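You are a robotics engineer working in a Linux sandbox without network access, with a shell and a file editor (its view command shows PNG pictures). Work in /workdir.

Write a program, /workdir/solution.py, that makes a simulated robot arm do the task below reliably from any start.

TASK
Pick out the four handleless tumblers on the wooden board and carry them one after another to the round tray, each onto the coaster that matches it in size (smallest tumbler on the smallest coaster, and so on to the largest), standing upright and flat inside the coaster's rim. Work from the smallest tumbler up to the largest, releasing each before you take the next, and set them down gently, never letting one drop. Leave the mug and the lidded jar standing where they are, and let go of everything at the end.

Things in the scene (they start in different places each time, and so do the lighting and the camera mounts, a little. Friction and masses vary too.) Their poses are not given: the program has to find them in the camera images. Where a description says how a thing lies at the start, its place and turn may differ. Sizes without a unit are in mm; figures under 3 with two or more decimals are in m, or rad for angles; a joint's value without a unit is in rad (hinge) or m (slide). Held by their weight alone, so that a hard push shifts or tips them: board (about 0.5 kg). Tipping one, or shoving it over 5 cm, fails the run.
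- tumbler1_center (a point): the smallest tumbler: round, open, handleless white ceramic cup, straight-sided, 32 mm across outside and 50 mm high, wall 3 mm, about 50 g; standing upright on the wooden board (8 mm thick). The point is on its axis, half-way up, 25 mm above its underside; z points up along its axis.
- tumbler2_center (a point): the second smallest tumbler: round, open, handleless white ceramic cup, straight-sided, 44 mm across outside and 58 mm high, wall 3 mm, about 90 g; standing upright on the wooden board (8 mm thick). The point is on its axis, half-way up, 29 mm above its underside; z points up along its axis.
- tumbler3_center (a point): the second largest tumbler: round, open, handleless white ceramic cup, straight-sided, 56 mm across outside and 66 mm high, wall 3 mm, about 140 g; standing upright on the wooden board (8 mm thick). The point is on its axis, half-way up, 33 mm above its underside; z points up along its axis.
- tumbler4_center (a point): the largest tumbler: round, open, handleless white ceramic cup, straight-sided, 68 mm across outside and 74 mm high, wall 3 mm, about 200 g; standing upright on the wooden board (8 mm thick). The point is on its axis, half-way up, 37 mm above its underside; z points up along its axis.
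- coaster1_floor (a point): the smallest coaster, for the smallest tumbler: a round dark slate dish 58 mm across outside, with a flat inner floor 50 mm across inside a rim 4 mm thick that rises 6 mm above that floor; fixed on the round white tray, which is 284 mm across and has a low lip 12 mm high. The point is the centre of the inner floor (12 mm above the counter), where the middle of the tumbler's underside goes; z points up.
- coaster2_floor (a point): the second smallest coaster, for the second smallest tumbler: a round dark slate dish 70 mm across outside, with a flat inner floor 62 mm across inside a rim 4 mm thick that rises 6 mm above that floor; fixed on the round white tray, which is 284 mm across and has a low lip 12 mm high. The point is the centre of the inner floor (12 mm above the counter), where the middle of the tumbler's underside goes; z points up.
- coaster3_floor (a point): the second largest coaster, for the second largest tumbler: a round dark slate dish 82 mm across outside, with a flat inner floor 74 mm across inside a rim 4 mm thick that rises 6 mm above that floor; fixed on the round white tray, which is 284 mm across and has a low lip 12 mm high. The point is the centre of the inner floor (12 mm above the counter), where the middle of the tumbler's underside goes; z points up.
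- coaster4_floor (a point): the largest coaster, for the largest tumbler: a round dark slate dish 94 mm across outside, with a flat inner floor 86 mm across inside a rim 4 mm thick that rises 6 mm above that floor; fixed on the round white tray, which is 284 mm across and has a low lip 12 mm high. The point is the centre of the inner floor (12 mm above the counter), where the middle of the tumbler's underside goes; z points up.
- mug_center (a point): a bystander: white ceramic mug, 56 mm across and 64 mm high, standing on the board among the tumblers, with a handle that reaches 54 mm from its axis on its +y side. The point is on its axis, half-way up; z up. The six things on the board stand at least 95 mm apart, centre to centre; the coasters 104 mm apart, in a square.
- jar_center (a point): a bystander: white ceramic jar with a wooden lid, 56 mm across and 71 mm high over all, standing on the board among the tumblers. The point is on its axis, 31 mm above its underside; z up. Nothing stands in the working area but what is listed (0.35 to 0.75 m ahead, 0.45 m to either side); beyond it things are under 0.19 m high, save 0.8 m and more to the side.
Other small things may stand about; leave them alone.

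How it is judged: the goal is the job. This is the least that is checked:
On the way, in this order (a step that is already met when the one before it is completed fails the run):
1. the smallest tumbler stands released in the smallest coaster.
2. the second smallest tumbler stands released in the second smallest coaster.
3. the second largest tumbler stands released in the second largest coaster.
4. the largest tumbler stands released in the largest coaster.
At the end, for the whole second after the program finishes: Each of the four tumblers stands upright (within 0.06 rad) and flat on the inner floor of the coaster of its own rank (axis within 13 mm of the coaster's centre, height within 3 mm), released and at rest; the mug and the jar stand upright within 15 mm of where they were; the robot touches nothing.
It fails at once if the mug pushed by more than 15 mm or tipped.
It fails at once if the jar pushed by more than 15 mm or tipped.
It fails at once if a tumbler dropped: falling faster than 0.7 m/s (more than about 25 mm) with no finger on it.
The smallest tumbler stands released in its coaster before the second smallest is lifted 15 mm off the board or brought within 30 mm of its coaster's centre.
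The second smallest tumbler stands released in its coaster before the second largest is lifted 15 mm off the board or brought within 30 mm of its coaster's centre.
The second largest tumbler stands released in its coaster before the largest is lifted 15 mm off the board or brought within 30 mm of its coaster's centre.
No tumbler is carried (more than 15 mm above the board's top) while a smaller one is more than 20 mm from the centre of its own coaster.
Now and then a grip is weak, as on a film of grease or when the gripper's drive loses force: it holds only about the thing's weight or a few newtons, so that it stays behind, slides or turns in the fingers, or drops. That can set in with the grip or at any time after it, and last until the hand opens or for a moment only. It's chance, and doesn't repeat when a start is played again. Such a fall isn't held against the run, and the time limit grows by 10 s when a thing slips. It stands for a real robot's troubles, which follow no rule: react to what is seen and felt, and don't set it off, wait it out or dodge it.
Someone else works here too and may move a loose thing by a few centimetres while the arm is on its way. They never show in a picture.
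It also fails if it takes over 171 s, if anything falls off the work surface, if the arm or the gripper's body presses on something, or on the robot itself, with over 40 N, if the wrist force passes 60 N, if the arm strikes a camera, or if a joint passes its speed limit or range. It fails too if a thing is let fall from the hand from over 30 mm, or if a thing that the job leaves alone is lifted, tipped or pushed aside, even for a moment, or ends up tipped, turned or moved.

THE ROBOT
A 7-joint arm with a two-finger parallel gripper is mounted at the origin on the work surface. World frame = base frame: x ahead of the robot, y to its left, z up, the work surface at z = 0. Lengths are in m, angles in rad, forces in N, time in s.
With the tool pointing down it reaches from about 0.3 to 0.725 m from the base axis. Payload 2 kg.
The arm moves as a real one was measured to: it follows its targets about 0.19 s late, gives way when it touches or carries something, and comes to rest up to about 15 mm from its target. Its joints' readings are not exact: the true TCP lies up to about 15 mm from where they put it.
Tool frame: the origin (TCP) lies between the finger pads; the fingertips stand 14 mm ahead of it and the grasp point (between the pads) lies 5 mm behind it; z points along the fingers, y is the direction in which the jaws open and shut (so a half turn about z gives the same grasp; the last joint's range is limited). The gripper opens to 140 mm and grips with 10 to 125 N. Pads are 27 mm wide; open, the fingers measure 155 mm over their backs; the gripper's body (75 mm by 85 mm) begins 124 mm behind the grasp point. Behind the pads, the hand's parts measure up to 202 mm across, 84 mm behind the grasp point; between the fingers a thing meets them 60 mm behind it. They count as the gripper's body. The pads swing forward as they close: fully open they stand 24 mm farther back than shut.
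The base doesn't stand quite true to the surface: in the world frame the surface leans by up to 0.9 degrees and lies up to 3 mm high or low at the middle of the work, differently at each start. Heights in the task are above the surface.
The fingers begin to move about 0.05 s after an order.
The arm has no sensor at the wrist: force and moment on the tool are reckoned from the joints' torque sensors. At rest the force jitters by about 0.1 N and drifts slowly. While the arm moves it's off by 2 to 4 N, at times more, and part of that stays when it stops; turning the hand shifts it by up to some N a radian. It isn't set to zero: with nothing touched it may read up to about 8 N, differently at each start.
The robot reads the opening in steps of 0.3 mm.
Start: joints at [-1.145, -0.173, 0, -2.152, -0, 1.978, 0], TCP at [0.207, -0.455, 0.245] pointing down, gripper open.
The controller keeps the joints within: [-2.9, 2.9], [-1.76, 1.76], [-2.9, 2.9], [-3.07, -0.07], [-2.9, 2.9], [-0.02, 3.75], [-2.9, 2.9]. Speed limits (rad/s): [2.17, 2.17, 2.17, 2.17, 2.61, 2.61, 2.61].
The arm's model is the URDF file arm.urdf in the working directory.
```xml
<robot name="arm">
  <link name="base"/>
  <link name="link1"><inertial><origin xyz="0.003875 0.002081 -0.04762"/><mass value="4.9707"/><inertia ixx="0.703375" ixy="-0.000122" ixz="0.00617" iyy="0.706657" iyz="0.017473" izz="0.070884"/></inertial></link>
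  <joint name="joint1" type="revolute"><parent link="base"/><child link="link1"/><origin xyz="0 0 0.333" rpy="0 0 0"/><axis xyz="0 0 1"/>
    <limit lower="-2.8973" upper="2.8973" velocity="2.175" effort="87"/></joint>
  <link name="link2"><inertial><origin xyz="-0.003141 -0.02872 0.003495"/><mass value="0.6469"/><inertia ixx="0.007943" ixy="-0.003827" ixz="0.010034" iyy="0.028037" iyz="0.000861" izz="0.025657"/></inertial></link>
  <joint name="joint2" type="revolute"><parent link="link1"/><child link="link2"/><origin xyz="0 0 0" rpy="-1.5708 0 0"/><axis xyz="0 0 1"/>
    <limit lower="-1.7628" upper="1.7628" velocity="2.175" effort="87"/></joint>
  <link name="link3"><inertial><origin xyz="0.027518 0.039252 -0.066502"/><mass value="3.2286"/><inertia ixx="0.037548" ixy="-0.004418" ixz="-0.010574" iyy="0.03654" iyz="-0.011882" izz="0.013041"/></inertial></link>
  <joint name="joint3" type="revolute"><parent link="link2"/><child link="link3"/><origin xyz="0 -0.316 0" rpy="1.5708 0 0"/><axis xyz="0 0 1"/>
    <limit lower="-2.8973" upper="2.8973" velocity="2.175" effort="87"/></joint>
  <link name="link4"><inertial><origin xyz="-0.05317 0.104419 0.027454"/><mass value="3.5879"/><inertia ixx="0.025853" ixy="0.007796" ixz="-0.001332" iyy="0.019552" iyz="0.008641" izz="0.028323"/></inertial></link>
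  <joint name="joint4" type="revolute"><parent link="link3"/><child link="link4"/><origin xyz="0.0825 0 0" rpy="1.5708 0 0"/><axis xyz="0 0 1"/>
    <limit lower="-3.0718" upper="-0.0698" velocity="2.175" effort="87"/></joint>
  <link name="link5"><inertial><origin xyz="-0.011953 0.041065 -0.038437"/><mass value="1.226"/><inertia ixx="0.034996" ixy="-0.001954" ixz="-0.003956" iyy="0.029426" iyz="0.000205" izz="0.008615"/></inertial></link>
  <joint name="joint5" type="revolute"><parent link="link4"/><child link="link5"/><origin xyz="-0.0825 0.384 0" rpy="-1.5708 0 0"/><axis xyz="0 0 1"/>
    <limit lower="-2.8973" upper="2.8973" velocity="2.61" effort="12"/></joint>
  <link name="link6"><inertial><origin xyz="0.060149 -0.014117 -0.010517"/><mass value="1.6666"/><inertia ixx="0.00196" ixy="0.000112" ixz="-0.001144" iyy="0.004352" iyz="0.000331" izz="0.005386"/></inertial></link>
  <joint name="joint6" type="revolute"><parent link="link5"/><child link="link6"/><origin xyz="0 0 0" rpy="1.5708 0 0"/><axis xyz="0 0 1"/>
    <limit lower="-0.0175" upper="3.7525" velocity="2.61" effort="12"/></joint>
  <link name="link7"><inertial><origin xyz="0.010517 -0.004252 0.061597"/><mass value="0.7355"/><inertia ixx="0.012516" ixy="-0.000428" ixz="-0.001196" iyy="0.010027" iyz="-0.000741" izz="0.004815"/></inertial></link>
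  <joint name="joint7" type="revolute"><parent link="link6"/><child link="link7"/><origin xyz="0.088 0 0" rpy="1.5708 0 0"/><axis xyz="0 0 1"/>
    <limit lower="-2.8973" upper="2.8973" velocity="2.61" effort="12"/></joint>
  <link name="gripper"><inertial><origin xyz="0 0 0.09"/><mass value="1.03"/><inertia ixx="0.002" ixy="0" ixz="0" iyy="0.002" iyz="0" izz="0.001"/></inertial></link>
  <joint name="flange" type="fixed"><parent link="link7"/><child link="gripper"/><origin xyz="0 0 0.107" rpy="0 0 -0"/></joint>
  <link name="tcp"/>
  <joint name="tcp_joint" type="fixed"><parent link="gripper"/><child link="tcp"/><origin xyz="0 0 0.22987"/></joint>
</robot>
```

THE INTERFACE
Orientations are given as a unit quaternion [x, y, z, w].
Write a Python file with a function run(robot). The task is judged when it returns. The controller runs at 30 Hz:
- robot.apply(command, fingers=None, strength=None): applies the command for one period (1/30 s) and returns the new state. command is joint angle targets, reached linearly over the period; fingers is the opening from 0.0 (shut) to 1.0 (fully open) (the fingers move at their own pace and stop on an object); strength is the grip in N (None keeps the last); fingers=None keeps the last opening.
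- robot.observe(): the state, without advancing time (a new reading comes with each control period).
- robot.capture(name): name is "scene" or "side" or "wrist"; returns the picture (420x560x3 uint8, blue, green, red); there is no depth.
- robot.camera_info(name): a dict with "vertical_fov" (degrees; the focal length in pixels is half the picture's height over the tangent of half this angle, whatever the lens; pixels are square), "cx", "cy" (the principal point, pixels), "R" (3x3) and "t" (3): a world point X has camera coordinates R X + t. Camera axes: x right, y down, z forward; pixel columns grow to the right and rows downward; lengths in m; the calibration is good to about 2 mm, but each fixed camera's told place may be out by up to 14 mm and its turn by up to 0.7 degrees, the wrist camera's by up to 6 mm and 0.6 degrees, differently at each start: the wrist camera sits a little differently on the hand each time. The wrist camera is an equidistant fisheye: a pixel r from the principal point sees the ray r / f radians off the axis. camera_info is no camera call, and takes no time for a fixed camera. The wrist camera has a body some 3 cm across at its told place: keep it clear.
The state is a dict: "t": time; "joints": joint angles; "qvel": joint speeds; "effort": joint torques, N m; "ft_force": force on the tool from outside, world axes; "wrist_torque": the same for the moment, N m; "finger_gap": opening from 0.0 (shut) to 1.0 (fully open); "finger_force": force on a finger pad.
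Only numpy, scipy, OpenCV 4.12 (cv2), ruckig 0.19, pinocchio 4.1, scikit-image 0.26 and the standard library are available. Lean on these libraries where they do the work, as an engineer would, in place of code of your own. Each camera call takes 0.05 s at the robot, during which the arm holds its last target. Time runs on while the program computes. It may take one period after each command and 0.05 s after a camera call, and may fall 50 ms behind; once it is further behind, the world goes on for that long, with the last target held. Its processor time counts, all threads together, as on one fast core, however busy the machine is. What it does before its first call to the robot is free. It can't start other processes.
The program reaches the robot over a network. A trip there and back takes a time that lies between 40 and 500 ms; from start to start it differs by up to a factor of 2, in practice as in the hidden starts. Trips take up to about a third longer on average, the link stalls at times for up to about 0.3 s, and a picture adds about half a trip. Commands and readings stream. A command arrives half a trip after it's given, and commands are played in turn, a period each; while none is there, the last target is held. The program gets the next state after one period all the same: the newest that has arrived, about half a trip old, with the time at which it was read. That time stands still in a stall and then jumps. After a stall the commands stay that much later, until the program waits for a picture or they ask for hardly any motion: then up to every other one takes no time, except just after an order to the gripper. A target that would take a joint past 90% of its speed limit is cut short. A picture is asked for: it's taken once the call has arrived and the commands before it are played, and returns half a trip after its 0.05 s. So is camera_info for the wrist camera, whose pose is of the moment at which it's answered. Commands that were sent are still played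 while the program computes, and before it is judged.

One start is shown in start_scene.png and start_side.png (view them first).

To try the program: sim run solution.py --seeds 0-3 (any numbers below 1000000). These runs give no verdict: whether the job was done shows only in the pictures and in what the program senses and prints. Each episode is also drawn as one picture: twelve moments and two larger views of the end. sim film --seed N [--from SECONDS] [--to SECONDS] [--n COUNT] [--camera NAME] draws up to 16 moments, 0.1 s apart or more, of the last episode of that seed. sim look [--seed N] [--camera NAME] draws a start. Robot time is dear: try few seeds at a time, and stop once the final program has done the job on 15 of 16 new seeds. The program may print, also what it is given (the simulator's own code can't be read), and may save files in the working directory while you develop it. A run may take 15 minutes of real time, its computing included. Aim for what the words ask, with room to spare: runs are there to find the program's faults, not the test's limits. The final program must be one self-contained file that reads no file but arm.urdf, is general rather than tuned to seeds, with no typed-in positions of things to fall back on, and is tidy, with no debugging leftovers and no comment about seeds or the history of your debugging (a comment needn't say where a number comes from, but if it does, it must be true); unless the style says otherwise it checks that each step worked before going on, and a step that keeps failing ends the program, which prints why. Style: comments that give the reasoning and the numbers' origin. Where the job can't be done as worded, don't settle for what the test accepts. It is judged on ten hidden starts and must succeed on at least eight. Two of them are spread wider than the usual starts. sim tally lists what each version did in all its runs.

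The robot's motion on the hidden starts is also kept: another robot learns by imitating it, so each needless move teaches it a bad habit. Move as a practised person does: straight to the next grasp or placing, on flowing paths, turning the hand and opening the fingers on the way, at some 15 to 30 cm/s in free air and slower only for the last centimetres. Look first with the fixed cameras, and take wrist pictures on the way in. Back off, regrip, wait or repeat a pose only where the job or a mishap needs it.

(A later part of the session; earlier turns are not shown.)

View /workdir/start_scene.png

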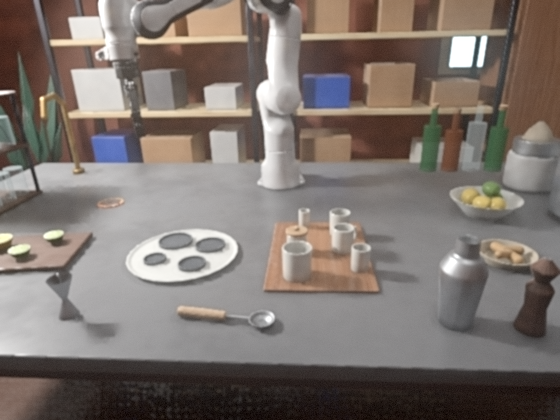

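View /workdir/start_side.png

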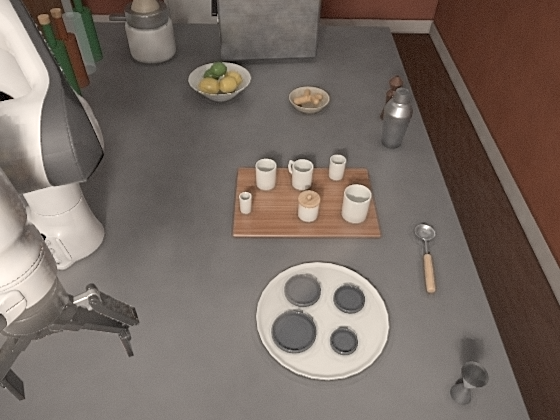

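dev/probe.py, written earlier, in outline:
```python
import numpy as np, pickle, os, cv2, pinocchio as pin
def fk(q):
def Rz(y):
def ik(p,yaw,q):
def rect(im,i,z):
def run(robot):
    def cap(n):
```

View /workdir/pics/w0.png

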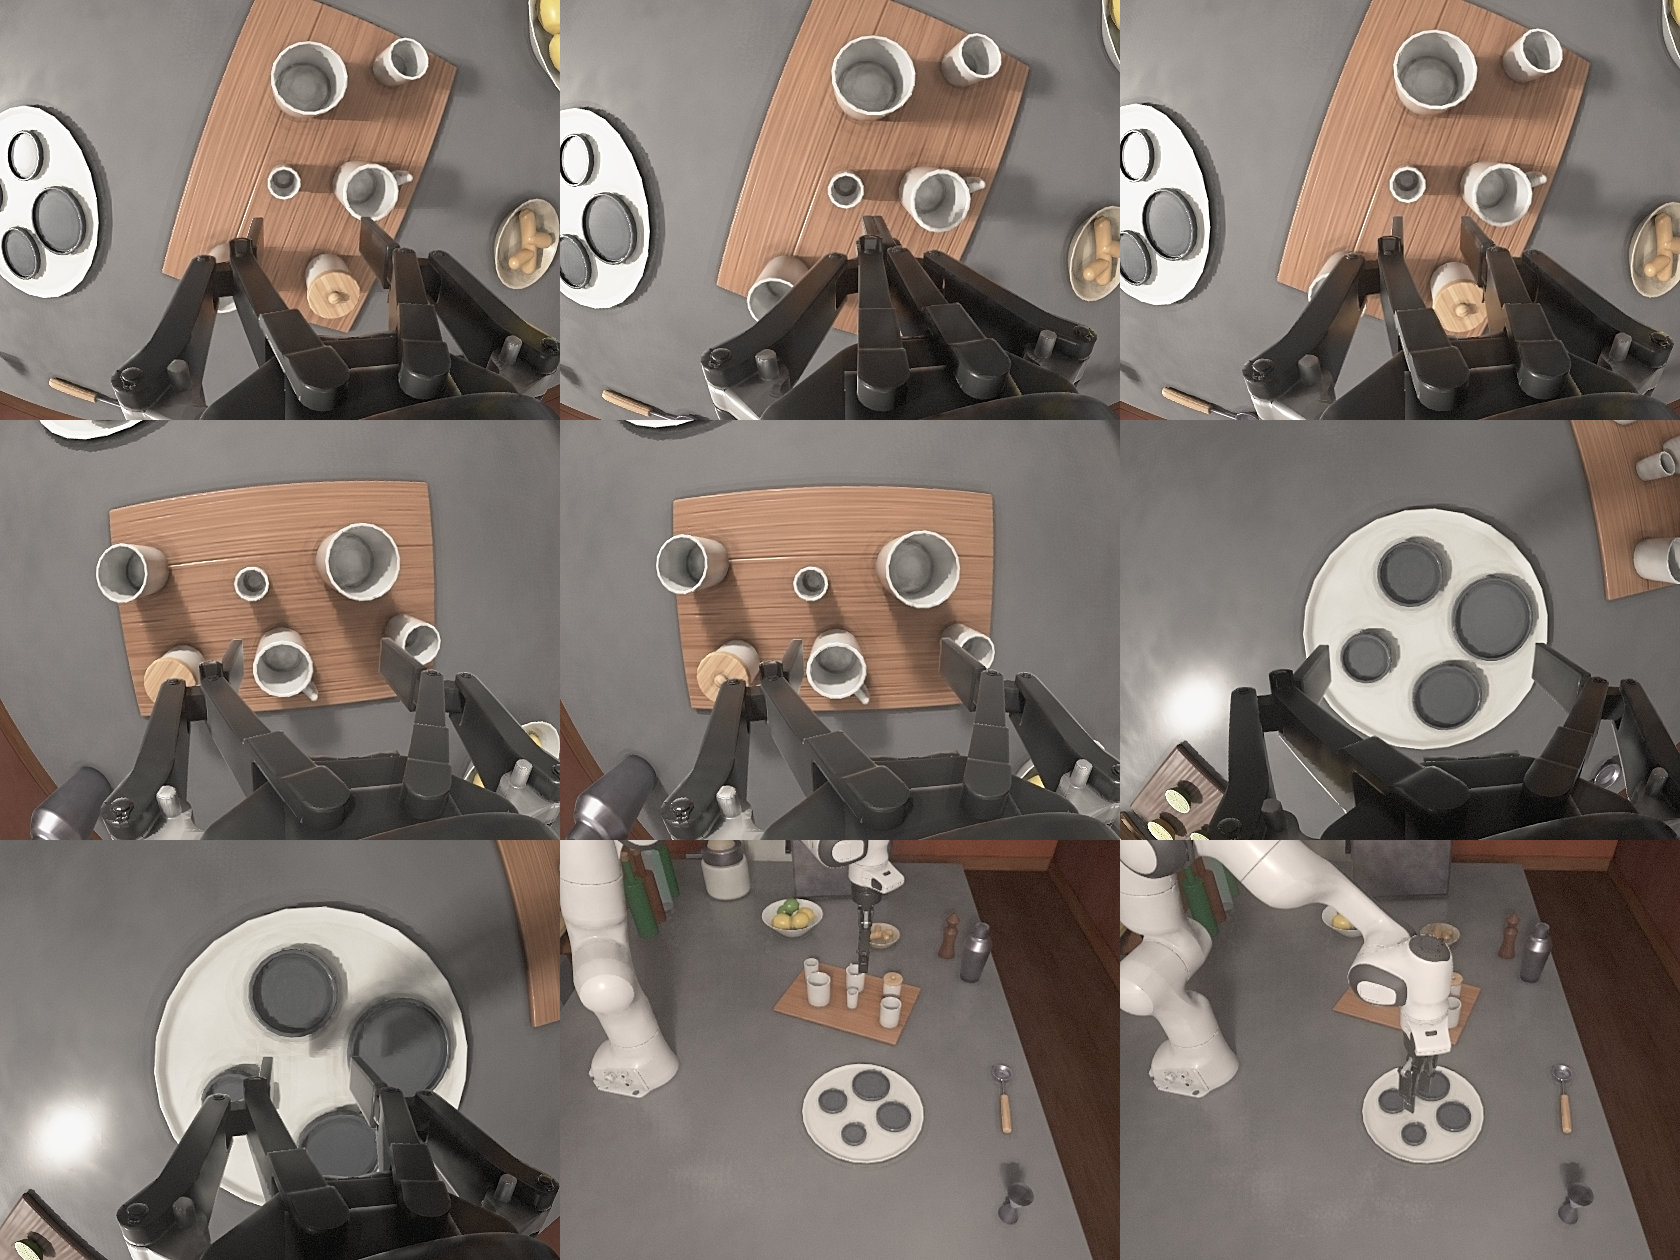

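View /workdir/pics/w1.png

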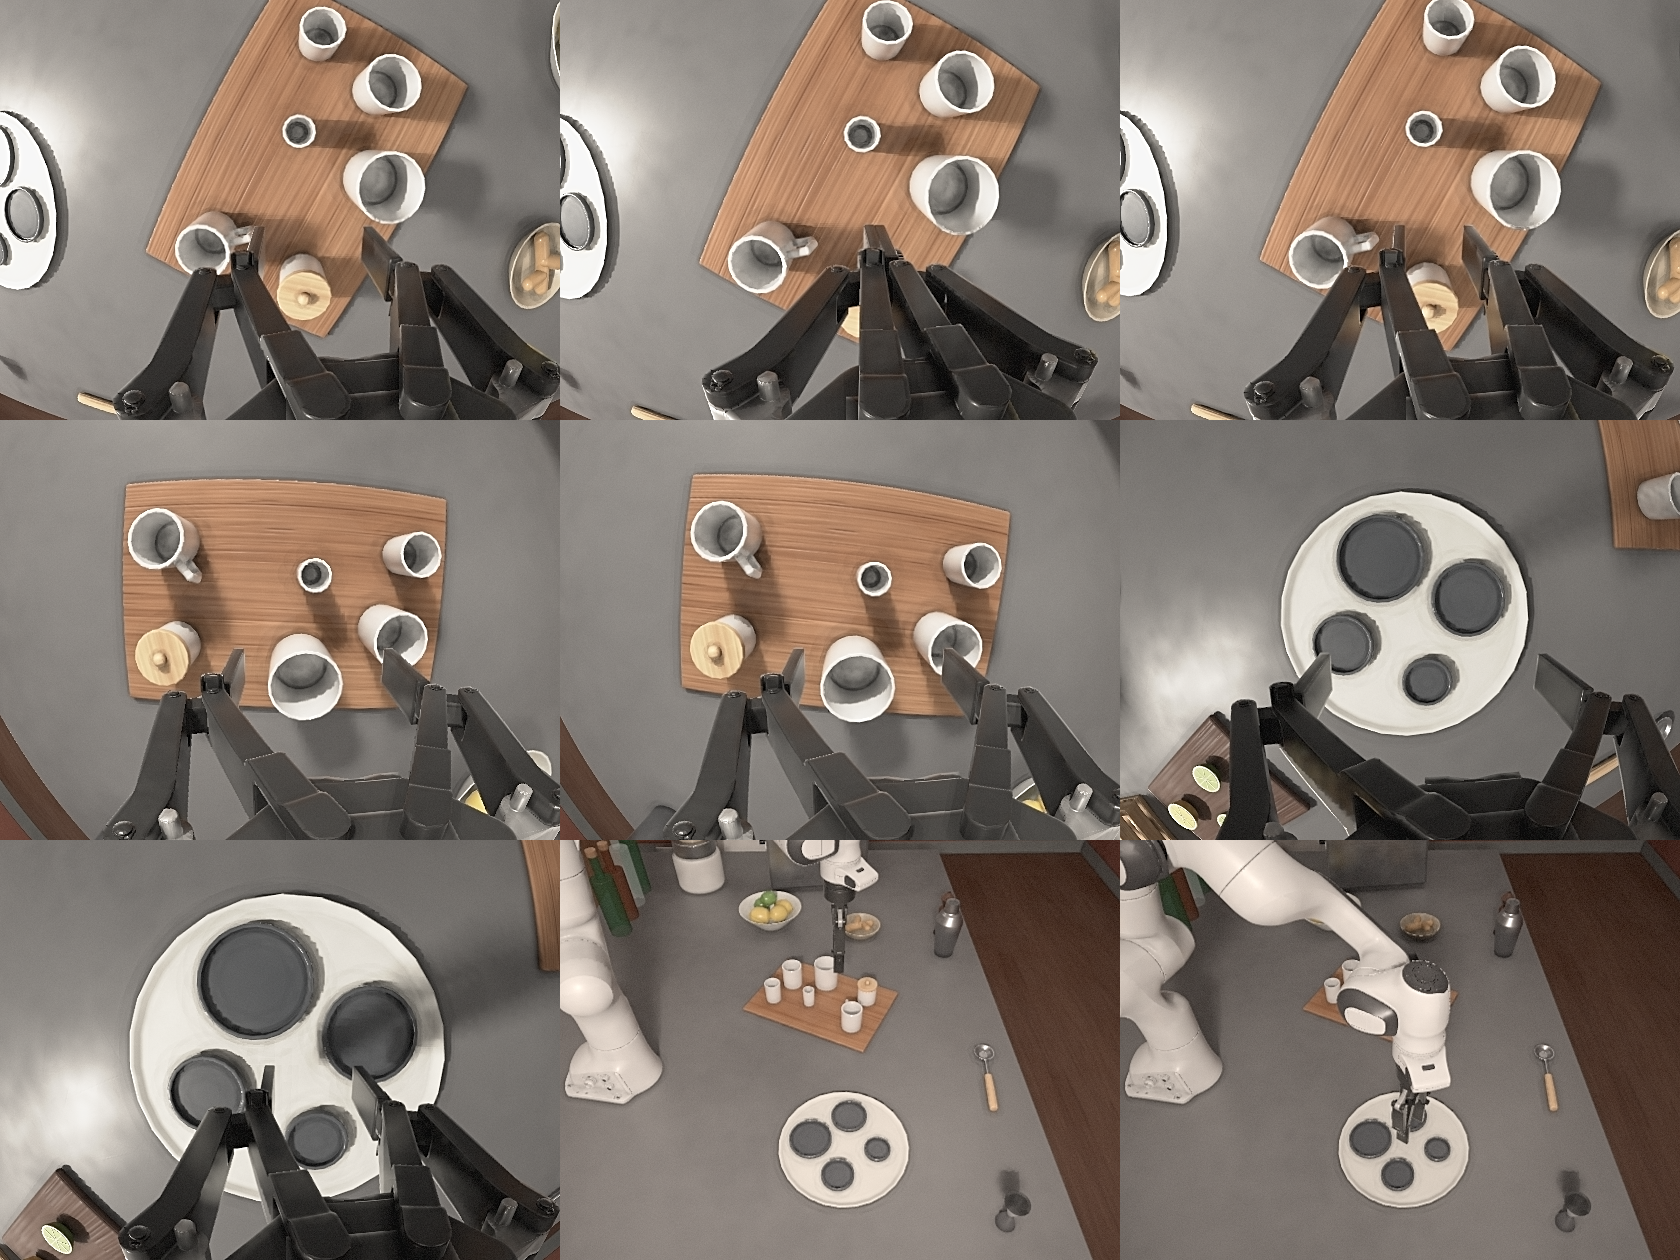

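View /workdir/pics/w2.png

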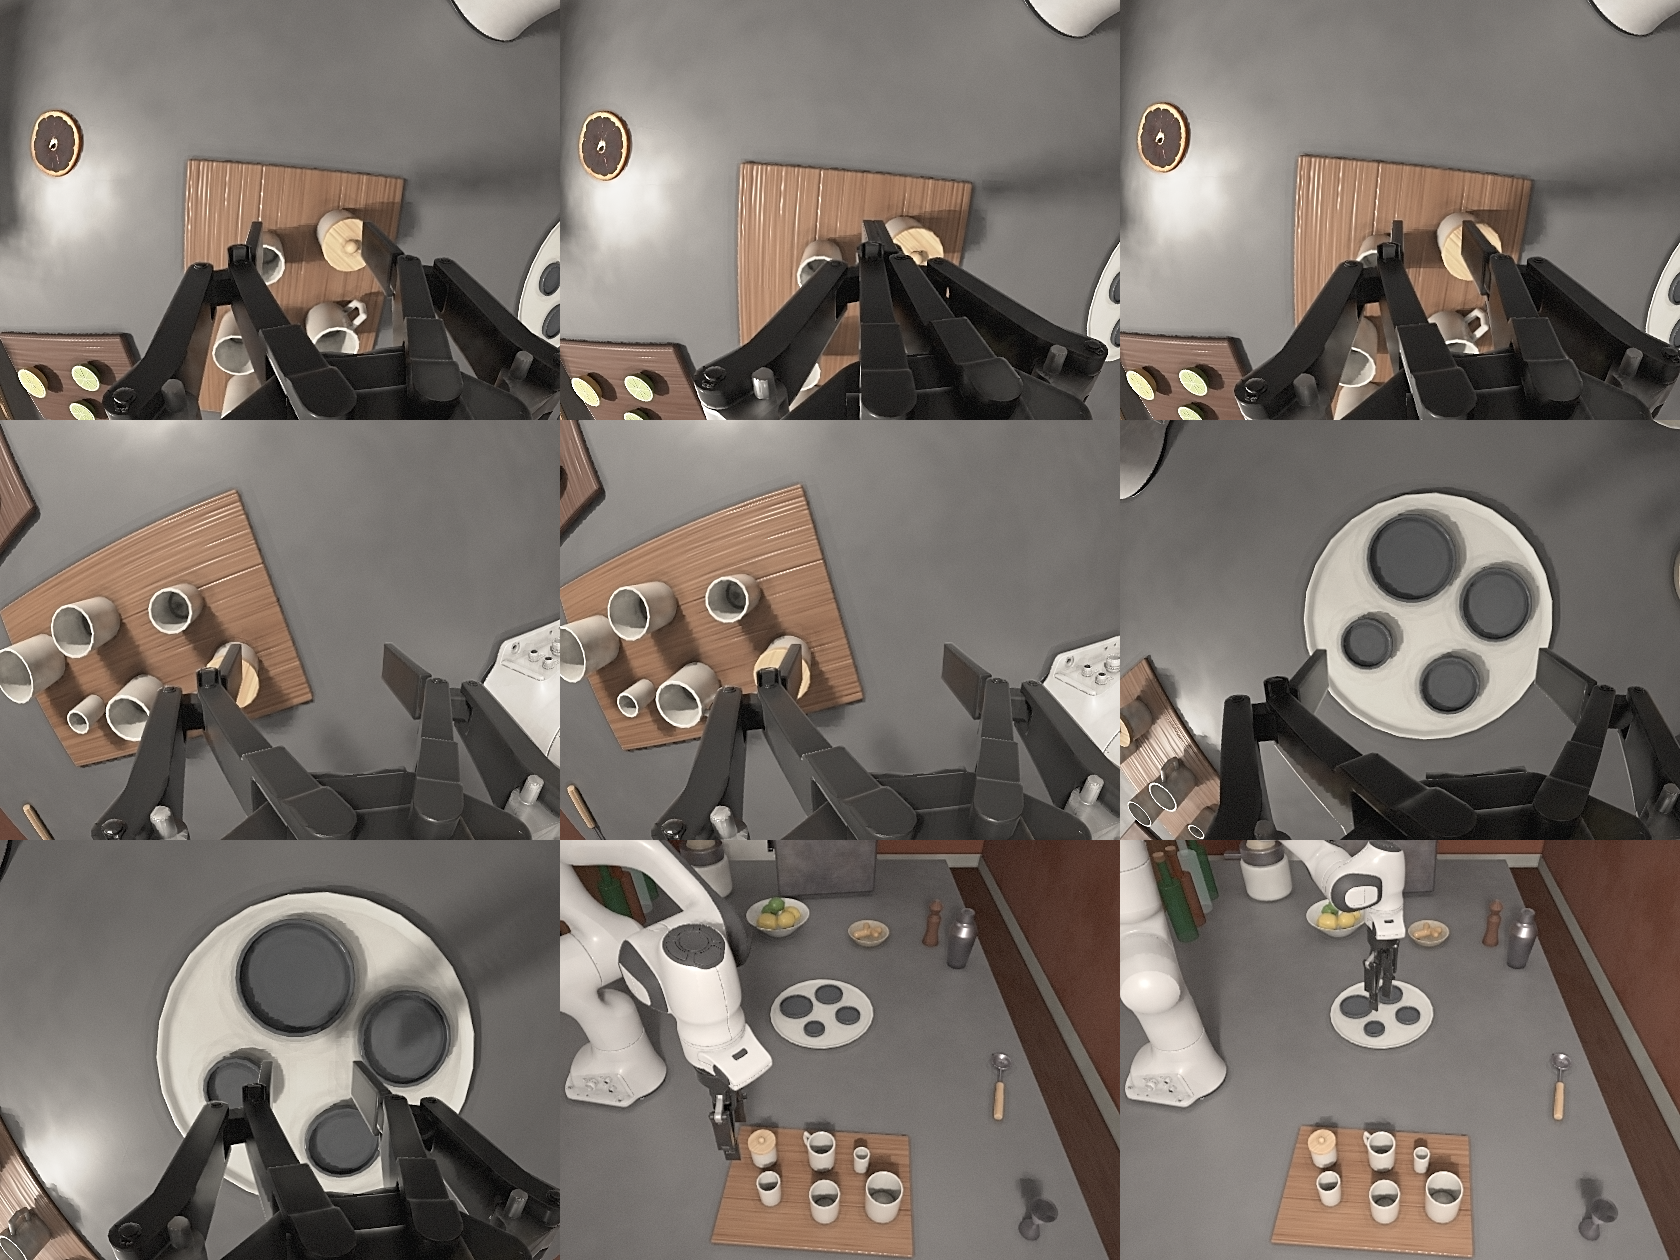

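```bash
cd /workdir; cat > dev/id.py <<'E'
import pickle,glob,numpy as np,cv2,sys
sys.path.insert(0,'dev')
from probe import *
from scipy.optimize import least_squares
np.set_printoptions(precision=3,suppress=True,linewidth=200)
runs=[]
for f in sorted(glob.glob('data/p_*')):
    d=pickle.load(open(f,'rb'));L=d['log']
    ks=sorted(set(p['k'] for p in d['pics']))+[len(L)]
    segs=[]
    for a,b in zip(ks[:-1],ks[1:]):
        t=np.array([l[2]['t'] for l in L[a:b]]);k=np.arange(b-a)
        t0=np.percentile(t-k/30,90)
        _,u=np.unique(t,return_index=True)
        q=np.array([l[2]['joints'] for l in L[a:b]])[u];v=np.array([l[2]['qvel'] for l in L[a:b]])[u];ef=np.array([l[2]['effort'] for l in L[a:b]])[u]
        if b-a<30: continue
        t=t[u];acc=np.gradient(v,t,axis=0)
        J=np.array([pin.computeFrameJacobian(m,D,x,F,pin.LOCAL_WORLD_ALIGNED).copy() for x in q])
        M=np.array([pin.crba(m,D,x).copy() for x in q])
        tau=np.array([pin.rnea(m,D,x,y,z)-pin.computeGeneralizedGravity(m,D,x) for x,y,z in zip(q,v,acc)])
        segs.append(dict(t=t,q=q,v=v,acc=acc,J=J,tau=tau,tc=t0+k/30,qc=np.array([l[0] for l in L[a:b]]),ef=ef))
    runs.append(segs)
S=[s for r in runs for s in r];rid=[i for i,r in enumerate(runs) for s in r]
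Kq=np.array([40,30,50,25,35,25,10.]);Kqd=np.array([4,6,5,5,3,2,1.])
def resid(x,s,dl):
    e=np.stack([np.interp(s['t'],s['tc']+dl,s['qc'][:,j]) for j in range(7)],1)-s['q']
    Kx=np.r_[[x[0]]*3,[x[1]]*3];Dx=np.r_[[x[2]]*3,[x[3]]*3]
    J=s['J']
    return Kq*e-(Kqd+x[4:11])*s['v']+np.einsum('nij,ni->nj',J,Kx*np.einsum('nij,nj->ni',J,e)-Dx*np.einsum('nij,nj->ni',J,s['v']))-s['tau']-x[11]*s['acc']
def fun(x):
    out=[]
    for i,s in enumerate(S):
        r=resid(x,s,x[33+i])-x[12+7*rid[i]:19+7*rid[i]]*np.sign(s['v'])
        out.append(r[abs(s['v'])>.02])
    return np.concatenate(out+[x[4:11]*.3])
x0=np.r_[750,15,37,2,np.zeros(7),.1,np.ones(21)*.5,np.ones(len(S))*.15]
r=least_squares(fun,x0,loss='soft_l1',f_scale=.2,x_scale='jac');x=r.x
print(x[:12],x[12:33].reshape(3,7),x[33:],np.median(abs(r.fun)))
im=np.full((600,1600,3),255,'u1')
for i,s in enumerate(S):
    R=resid(x,s,x[33+i])
    for j in range(7):
        for v,t in zip(s['v'][:,j],R[:,j]):
            cv2.circle(im,(int(j%4*400+200+np.clip(np.sign(v)*np.sqrt(abs(v))*190,-199,199)),int(j//4*300+150-np.clip(t*45,-149,149))),1,[(255,0,0),(0,150,0),(0,0,255)][rid[i]],-1)
for j in range(7):
    for t in range(-3,4):cv2.line(im,(j%4*400,j//4*300+150+45*t),(j%4*400+390,j//4*300+150+45*t),(200,200,200))
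cv2.imwrite('pics/id.png',im)
E
python dev/id.py
```

View /workdir/pics/id.png

```text
[-37.925  -4.574 -13.887  -0.502   2.522  -0.046   0.488   1.273  -0.     -0.33    0.262  -0.145] [[  0.108  -0.184  -0.14    0.257  14.086  -0.079   0.005]
 [  0.519   0.33   -0.135   0.5   -60.729   0.318   0.1  ]
 [  0.214   0.557  -0.084   0.502  19.08    0.523   0.121]] [ 2.952e-01  1.651e+01 -2.037e+08  1.097e+01  3.882e-01  2.081e+01  2.700e+00  1.873e-01  2.463e-01 -2.785e+02  3.040e-01  2.013e-01  2.581e-01  2.332e+00  2.148e-01  2.669e-01  2.187e-01  2.363e-01
  2.457e-01  2.409e-01 -1.107e+00] 0.3035251206506438
```

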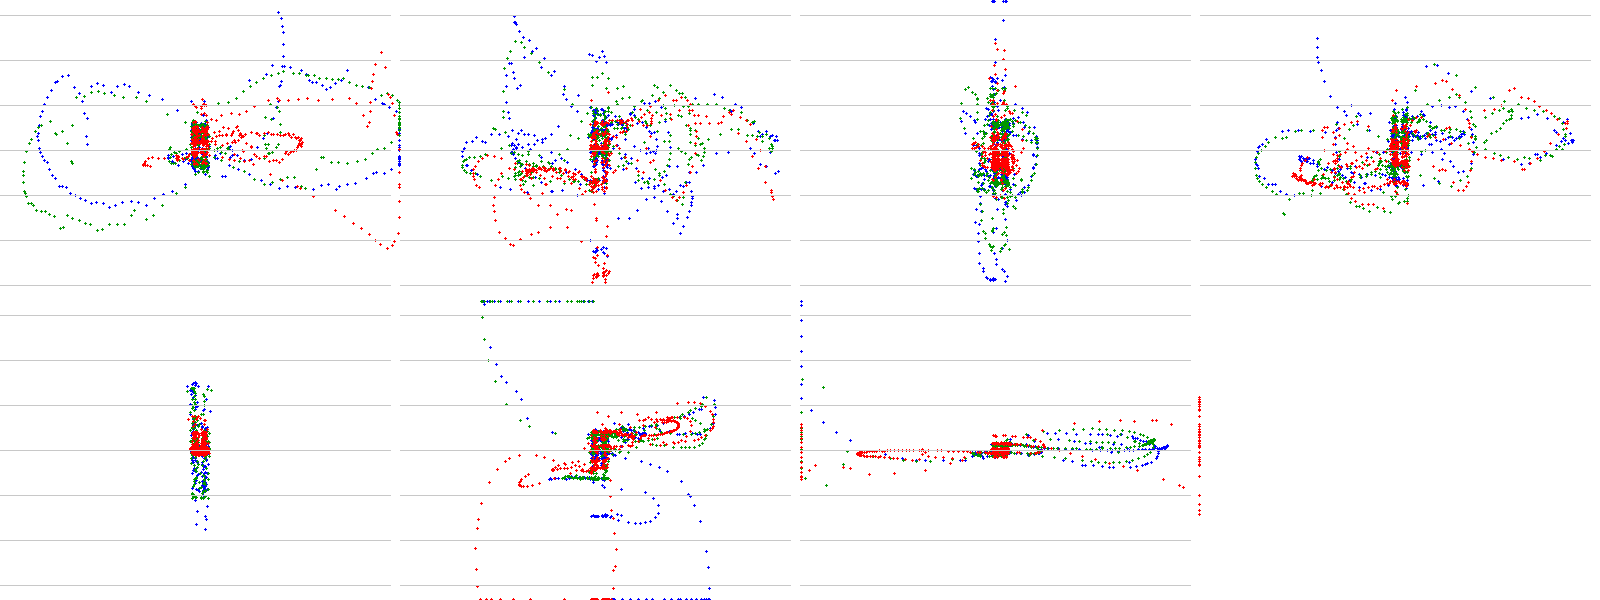

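```bash
cd /workdir; sed -i '/^Kq=/,$d' dev/id.py; cp dev/id.py dev/idbase.py; cat >> dev/id.py <<'E'
def err(s,dl): return np.stack([np.interp(s['t'],s['tc']+dl,s['qc'][:,j]) for j in range(7)],1)-s['q']
def fun(x):
    out=[]
    for i,s in enumerate(S):
        r=err(s,x[35+i])-x[:7]*s['v']-x[7:14]*s['tau']-x[14+7*rid[i]:21+7*rid[i]]*np.sign(s['v'])
        out.append(r[abs(s['v'])>.015])
    return np.concatenate(out+[(x[35:]-.2)*.01,(x[14:35]-.01)*.01])
x0=np.r_[np.ones(7)*.15,np.zeros(7),np.ones(21)*.01,np.ones(len(S))*.2]
r=least_squares(fun,x0,loss='soft_l1',f_scale=.002);x=r.x
print(x[:7],1/x[7:14],x[14:35].reshape(3,7)*1000,x[35:],np.median(abs(r.fun))*1000)
im=np.full((600,1600,3),255,'u1')
for i,s in enumerate(S):
    R=(err(s,x[35+i])-x[:7]*s['v']-x[7:14]*s['tau'])*100
    for j in range(7):
        for v,t in zip(s['v'][:,j],R[:,j]):
            cv2.circle(im,(int(j%4*400+200+np.clip(np.sign(v)*np.sqrt(abs(v))*190,-199,199)),int(j//4*300+150-np.clip(t*45,-149,149))),1,[(255,0,0),(0,150,0),(0,0,255)][rid[i]],-1)
for j in range(7):
    for t in range(-3,4):cv2.line(im,(j%4*400,j//4*300+150+45*t),(j%4*400+390,j//4*300+150+45*t),(200,200,200))
cv2.imwrite('pics/id.png',im)
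E
python dev/id.py; which gcc cc
```

View /workdir/pics/id.png

```text
[ 0.06   0.136 -0.345  0.142 -5.654  0.15   0.073] [-6089.351   103.971  -165.523    99.731     0.504   -21.476    -1.287] [[ 5.499 16.272 13.794 17.6   10.    19.461 15.656]
 [ 6.031 14.542 13.671 17.4   10.    19.816 15.225]
 [ 3.115 22.644  8.851 12.347 10.    11.824 14.399]] [0.351 0.158 0.348 0.377 0.384 0.221 0.297 0.257 0.108 0.228 0.334 0.264 0.134 0.304 0.293 0.239 0.355 0.288 0.304 0.135 0.214] 4.802432231302959
which: no gcc in (/usr/local/sbin:/usr/local/bin:/usr/sbin:/usr/bin:/sbin:/bin)
which: no cc in (/usr/local/sbin:/usr/local/bin:/usr/sbin:/usr/bin:/sbin:/bin)
```

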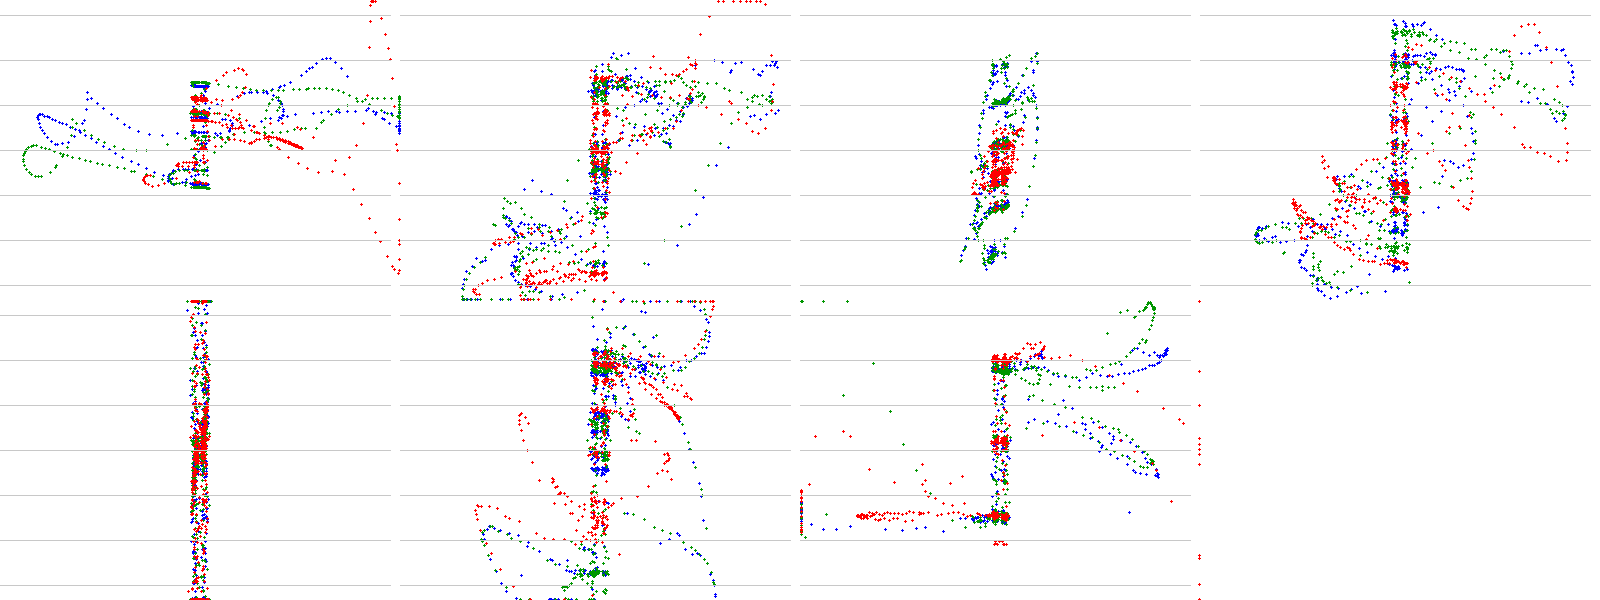

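```bash
cd /workdir; cat > dev/id2.py <<'E'
exec(open('dev/idbase.py').read())
import os
dt=1/120;N=400;n=len(S);rid=np.array(rid)
TT=np.array([s['t'][0]+np.arange(N)*dt for s in S])
QM=np.array([np.stack([np.interp(t,s['t'],s['q'][:,j]) for j in range(7)],1) for t,s in zip(TT,S)])
OK=np.array([t<=s['t'][-1] for t,s in zip(TT,S)])
JJ=np.array([[pin.computeFrameJacobian(m,D,q,F,pin.LOCAL_WORLD_ALIGNED).copy() for q in Q] for Q in QM])
MM=np.array([[pin.crba(m,D,q).copy() for q in Q] for Q in QM])
Kq=np.array([40,30,50,25,35,25,10.]);Kqd=np.array([4,6,5,5,3,2,1.])
def sim(x):
    off=x[0];J=JJ.copy()
    r=np.array([0,0,off]);J[:,:,:3]+=np.cross(np.moveaxis(J[:,:,3:],2,3),r).swapaxes(2,3)
    Jv=np.einsum('snij,snik->snjk',J[:,:,:3],J[:,:,:3]);Jw=np.einsum('snij,snik->snjk',J[:,:,3:],J[:,:,3:])
    K=np.diag(Kq*x[6:13])+x[1]*Jv+x[2]*Jw;B=np.diag(Kqd*x[13:20])+x[3]*Jv+x[4]*Jw
    M=MM+np.eye(7)*x[5];A=M+dt*B;Ai=np.linalg.inv(A)
    Fc=x[20:27]*dt;bias=x[27:34]
    QC=np.array([np.stack([np.interp(t,s['tc']+dl,s['qc'][:,j]) for j in range(7)],1) for t,s,dl in zip(TT,S,x[34:])])
    q=QM[:,0].copy();v=np.zeros((n,7));f=np.zeros((n,7));out=[]
    for k in range(N):
        out.append(q.copy())
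        b=np.einsum('sij,sj->si',M[:,k],v)+dt*(np.einsum('sij,sj->si',K[:,k],QC[:,k]-q)+bias)
        a=A[:,k]
        for it in range(3):
            for j in range(7):
                rj=b[:,j]-(a[:,j]*v).sum(1)+a[:,j,j]*v[:,j]
                v[:,j]=(rj-np.clip(rj,-Fc[j],Fc[j]))/a[:,j,j]
        q+=v*dt
    return np.array(out).swapaxes(0,1)
x0=np.r_[.23,400,15,37,2,.1,np.ones(14),np.ones(7)*.8,np.zeros(7),np.ones(n)*.15]
sc=np.r_[.2,500,20,50,3,.2,np.ones(14)*.15,np.ones(7)*2,np.ones(7)*.2,np.ones(n)]
def fun(x): return np.r_[((sim(x)-QM)[:,::4][OK[:,::4]]).ravel(),(x-x0)/sc*.01]
def jac(x):
    from multiprocessing import Pool
    with Pool(4) as p: R=p.map(fun,[x]+[x+np.eye(len(x))[i]*sc[i]*.003 for i in range(len(x))])
    return np.array([(R[i+1]-R[0])/(sc[i]*.003) for i in range(len(x))]).T
r=least_squares(fun,x0,jac,x_scale=sc,loss='soft_l1',f_scale=.002,max_nfev=25);x=r.x
print(x[:6],x[6:34].reshape(4,7),x[34:],sep='\n');E=(sim(x)-QM);print(np.sqrt((E[OK]**2).mean(0))*1000,np.median(abs(E[OK]),0)*1000)
print([ (np.sqrt((e[o]**2).mean())*1000).round(1) for e,o in zip(E,OK)])
E
time OMP_NUM_THREADS=1 python dev/id2.py
```

```text
[  0.214 398.489  16.207  34.667   2.098  -0.018]
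[[ 0.986  0.985  0.999  0.994  1.     1.002  0.993]
 [ 1.017  1.016  1.     1.008  1.     1.     1.009]
 [ 0.999  1.208  0.467  1.049  0.8    0.613  0.432]
 [ 0.002  0.044 -0.004  0.019  0.     0.03  -0.01 ]]
[0.31  0.271 0.175 0.33  0.325 0.284 0.337 0.217 0.174 0.154 0.274 0.217 0.209 0.354 0.235 0.222 0.166 0.238 0.265 0.223 0.246]
[ 5.57   6.193  2.702  3.865  0.002  2.022 18.912] [0.804 2.655 0.286 1.636 0.002 1.426 0.232]
[np.float64(6.4), np.float64(1.2), np.float64(1.7), np.float64(1.2), np.float64(4.5), np.float64(1.6), np.float64(3.1), np.float64(5.5), np.float64(1.3), np.float64(1.8), np.float64(12.8), np.float64(3.9), np.float64(1.5), np.float64(2.8), np.float64(2.1), np.float64(2.7), np.float64(1.9), np.float64(2.9), np.float64(28.0), np.float64(1.8), np.float64(2.6)]
/workdir/dev/id2.py:26: RuntimeWarning: overflow encountered in divide
  v[:,j]=(rj-np.clip(rj,-Fc[j],Fc[j]))/a[:,j,j]
numpy/_core/_methods.py:51: RuntimeWarning: invalid value encountered in reduce
  return umr_sum(a, axis, dtype, out, keepdims, initial, where)
/workdir/dev/id2.py:25: RuntimeWarning: overflow encountered in multiply
  rj=b[:,j]-(a[:,j]*v).sum(1)+a[:,j,j]*v[:,j]
/workdir/dev/id2.py:21: RuntimeWarning: invalid value encountered in add
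  b=np.einsum('sij,sj->si',M[:,k],v)+dt*(np.einsum('sij,sj->si',K[:,k],QC[:,k]-q)+bias)

real	0m29.686s
user	1m28.715s
sys	0m5.920s
```

```bash
cd /workdir; python - <<'E'
s=open('dev/id2.py').read()
s=s.replace("np.eye(7)*x[5]","np.eye(7)*abs(x[5])")
s=s.replace("Fc=x[20:27]*dt;bias=x[27:34]","F0=x[20:27]*(1+x[34+n:34+n+21].reshape(3,7)[rid]);bias=x[27:34]")
s=s.replace("        a=A[:,k]\n","        a=A[:,k];Fc=((F0+x[-7:]*abs(GG[:,k]))*dt).T\n")
s=s.replace("Kq=np.array","GG=np.array([[pin.computeGeneralizedGravity(m,D,q).copy() for q in Q] for Q in QM])\nKq=np.array",1)
s=s.replace("x[34:])])","x[34:34+n])])").replace("np.ones(n)*.15]","np.ones(n)*.22,np.zeros(28)]").replace("np.ones(n)]","np.ones(n),np.ones(21)*.15,np.ones(7)*.03]")
s=s.replace("x[34:],sep","x[34:34+n],x[34+n:].reshape(4,7),sep").replace("loss='soft_l1',f_scale=.002,max_nfev=25","loss='cauchy',f_scale=.002,max_nfev=40")
s+='''
im=np.full((7*130,21*90,3),255,'u1')
for i in range(n):
  for j in range(7):
    cv2.rectangle(im,(i*90,j*130),(i*90+89,j*130+129),(200,200,200));cv2.line(im,(i*90,j*130+65),(i*90+89,j*130+65),(200,200,200))
    for k in np.nonzero(OK[i])[0]: im[int(j*130+65-np.clip(E[i,k,j]*6500,-64,64)),i*90+k*90//N]=0
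cv2.imwrite('pics/id.png',im)
'''
open('dev/id2.py','w').write(s)
E
time OMP_NUM_THREADS=1 python dev/id2.py
```

View /workdir/pics/id.png

```text
[  0.244 422.167  16.225  31.012   1.843  -0.   ]
[[ 0.981  0.976  1.001  0.992  1.     1.007  0.998]
 [ 1.022  1.028  1.001  1.009  1.     0.999  1.008]
 [ 0.824  1.109  0.579  1.063  0.8    0.626  0.43 ]
 [-0.008  0.076 -0.01   0.001 -0.     0.073 -0.023]]
[0.314 0.295 0.249 0.337 0.338 0.297 0.334 0.222 0.199 0.171 0.292 0.229 0.222 0.353 0.248 0.233 0.22  0.248 0.238 0.234 0.243]
[[-0.003 -0.002  0.003  0.002  0.     0.005 -0.006]
 [ 0.001 -0.    -0.002 -0.003 -0.     0.001 -0.004]
 [ 0.001  0.004 -0.002  0.002 -0.    -0.006  0.004]
 [ 0.    -0.001 -0.     0.002  0.     0.     0.   ]]
[ 6.146  7.729  1.955  5.248  0.002  1.674 27.204] [0.997 2.233 0.168 1.431 0.002 0.782 0.418]
[np.float64(7.3), np.float64(1.0), np.float64(1.4), np.float64(1.5), np.float64(4.8), np.float64(1.0), np.float64(3.1), np.float64(6.0), np.float64(1.0), np.float64(1.6), np.float64(15.4), np.float64(4.3), np.float64(0.9), np.float64(3.0), np.float64(2.1), np.float64(1.9), np.float64(1.7), np.float64(3.4), np.float64(40.7), np.float64(1.3), np.float64(3.4)]

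real	0m52.715s
user	2m41.244s
sys	0m9.457s
```

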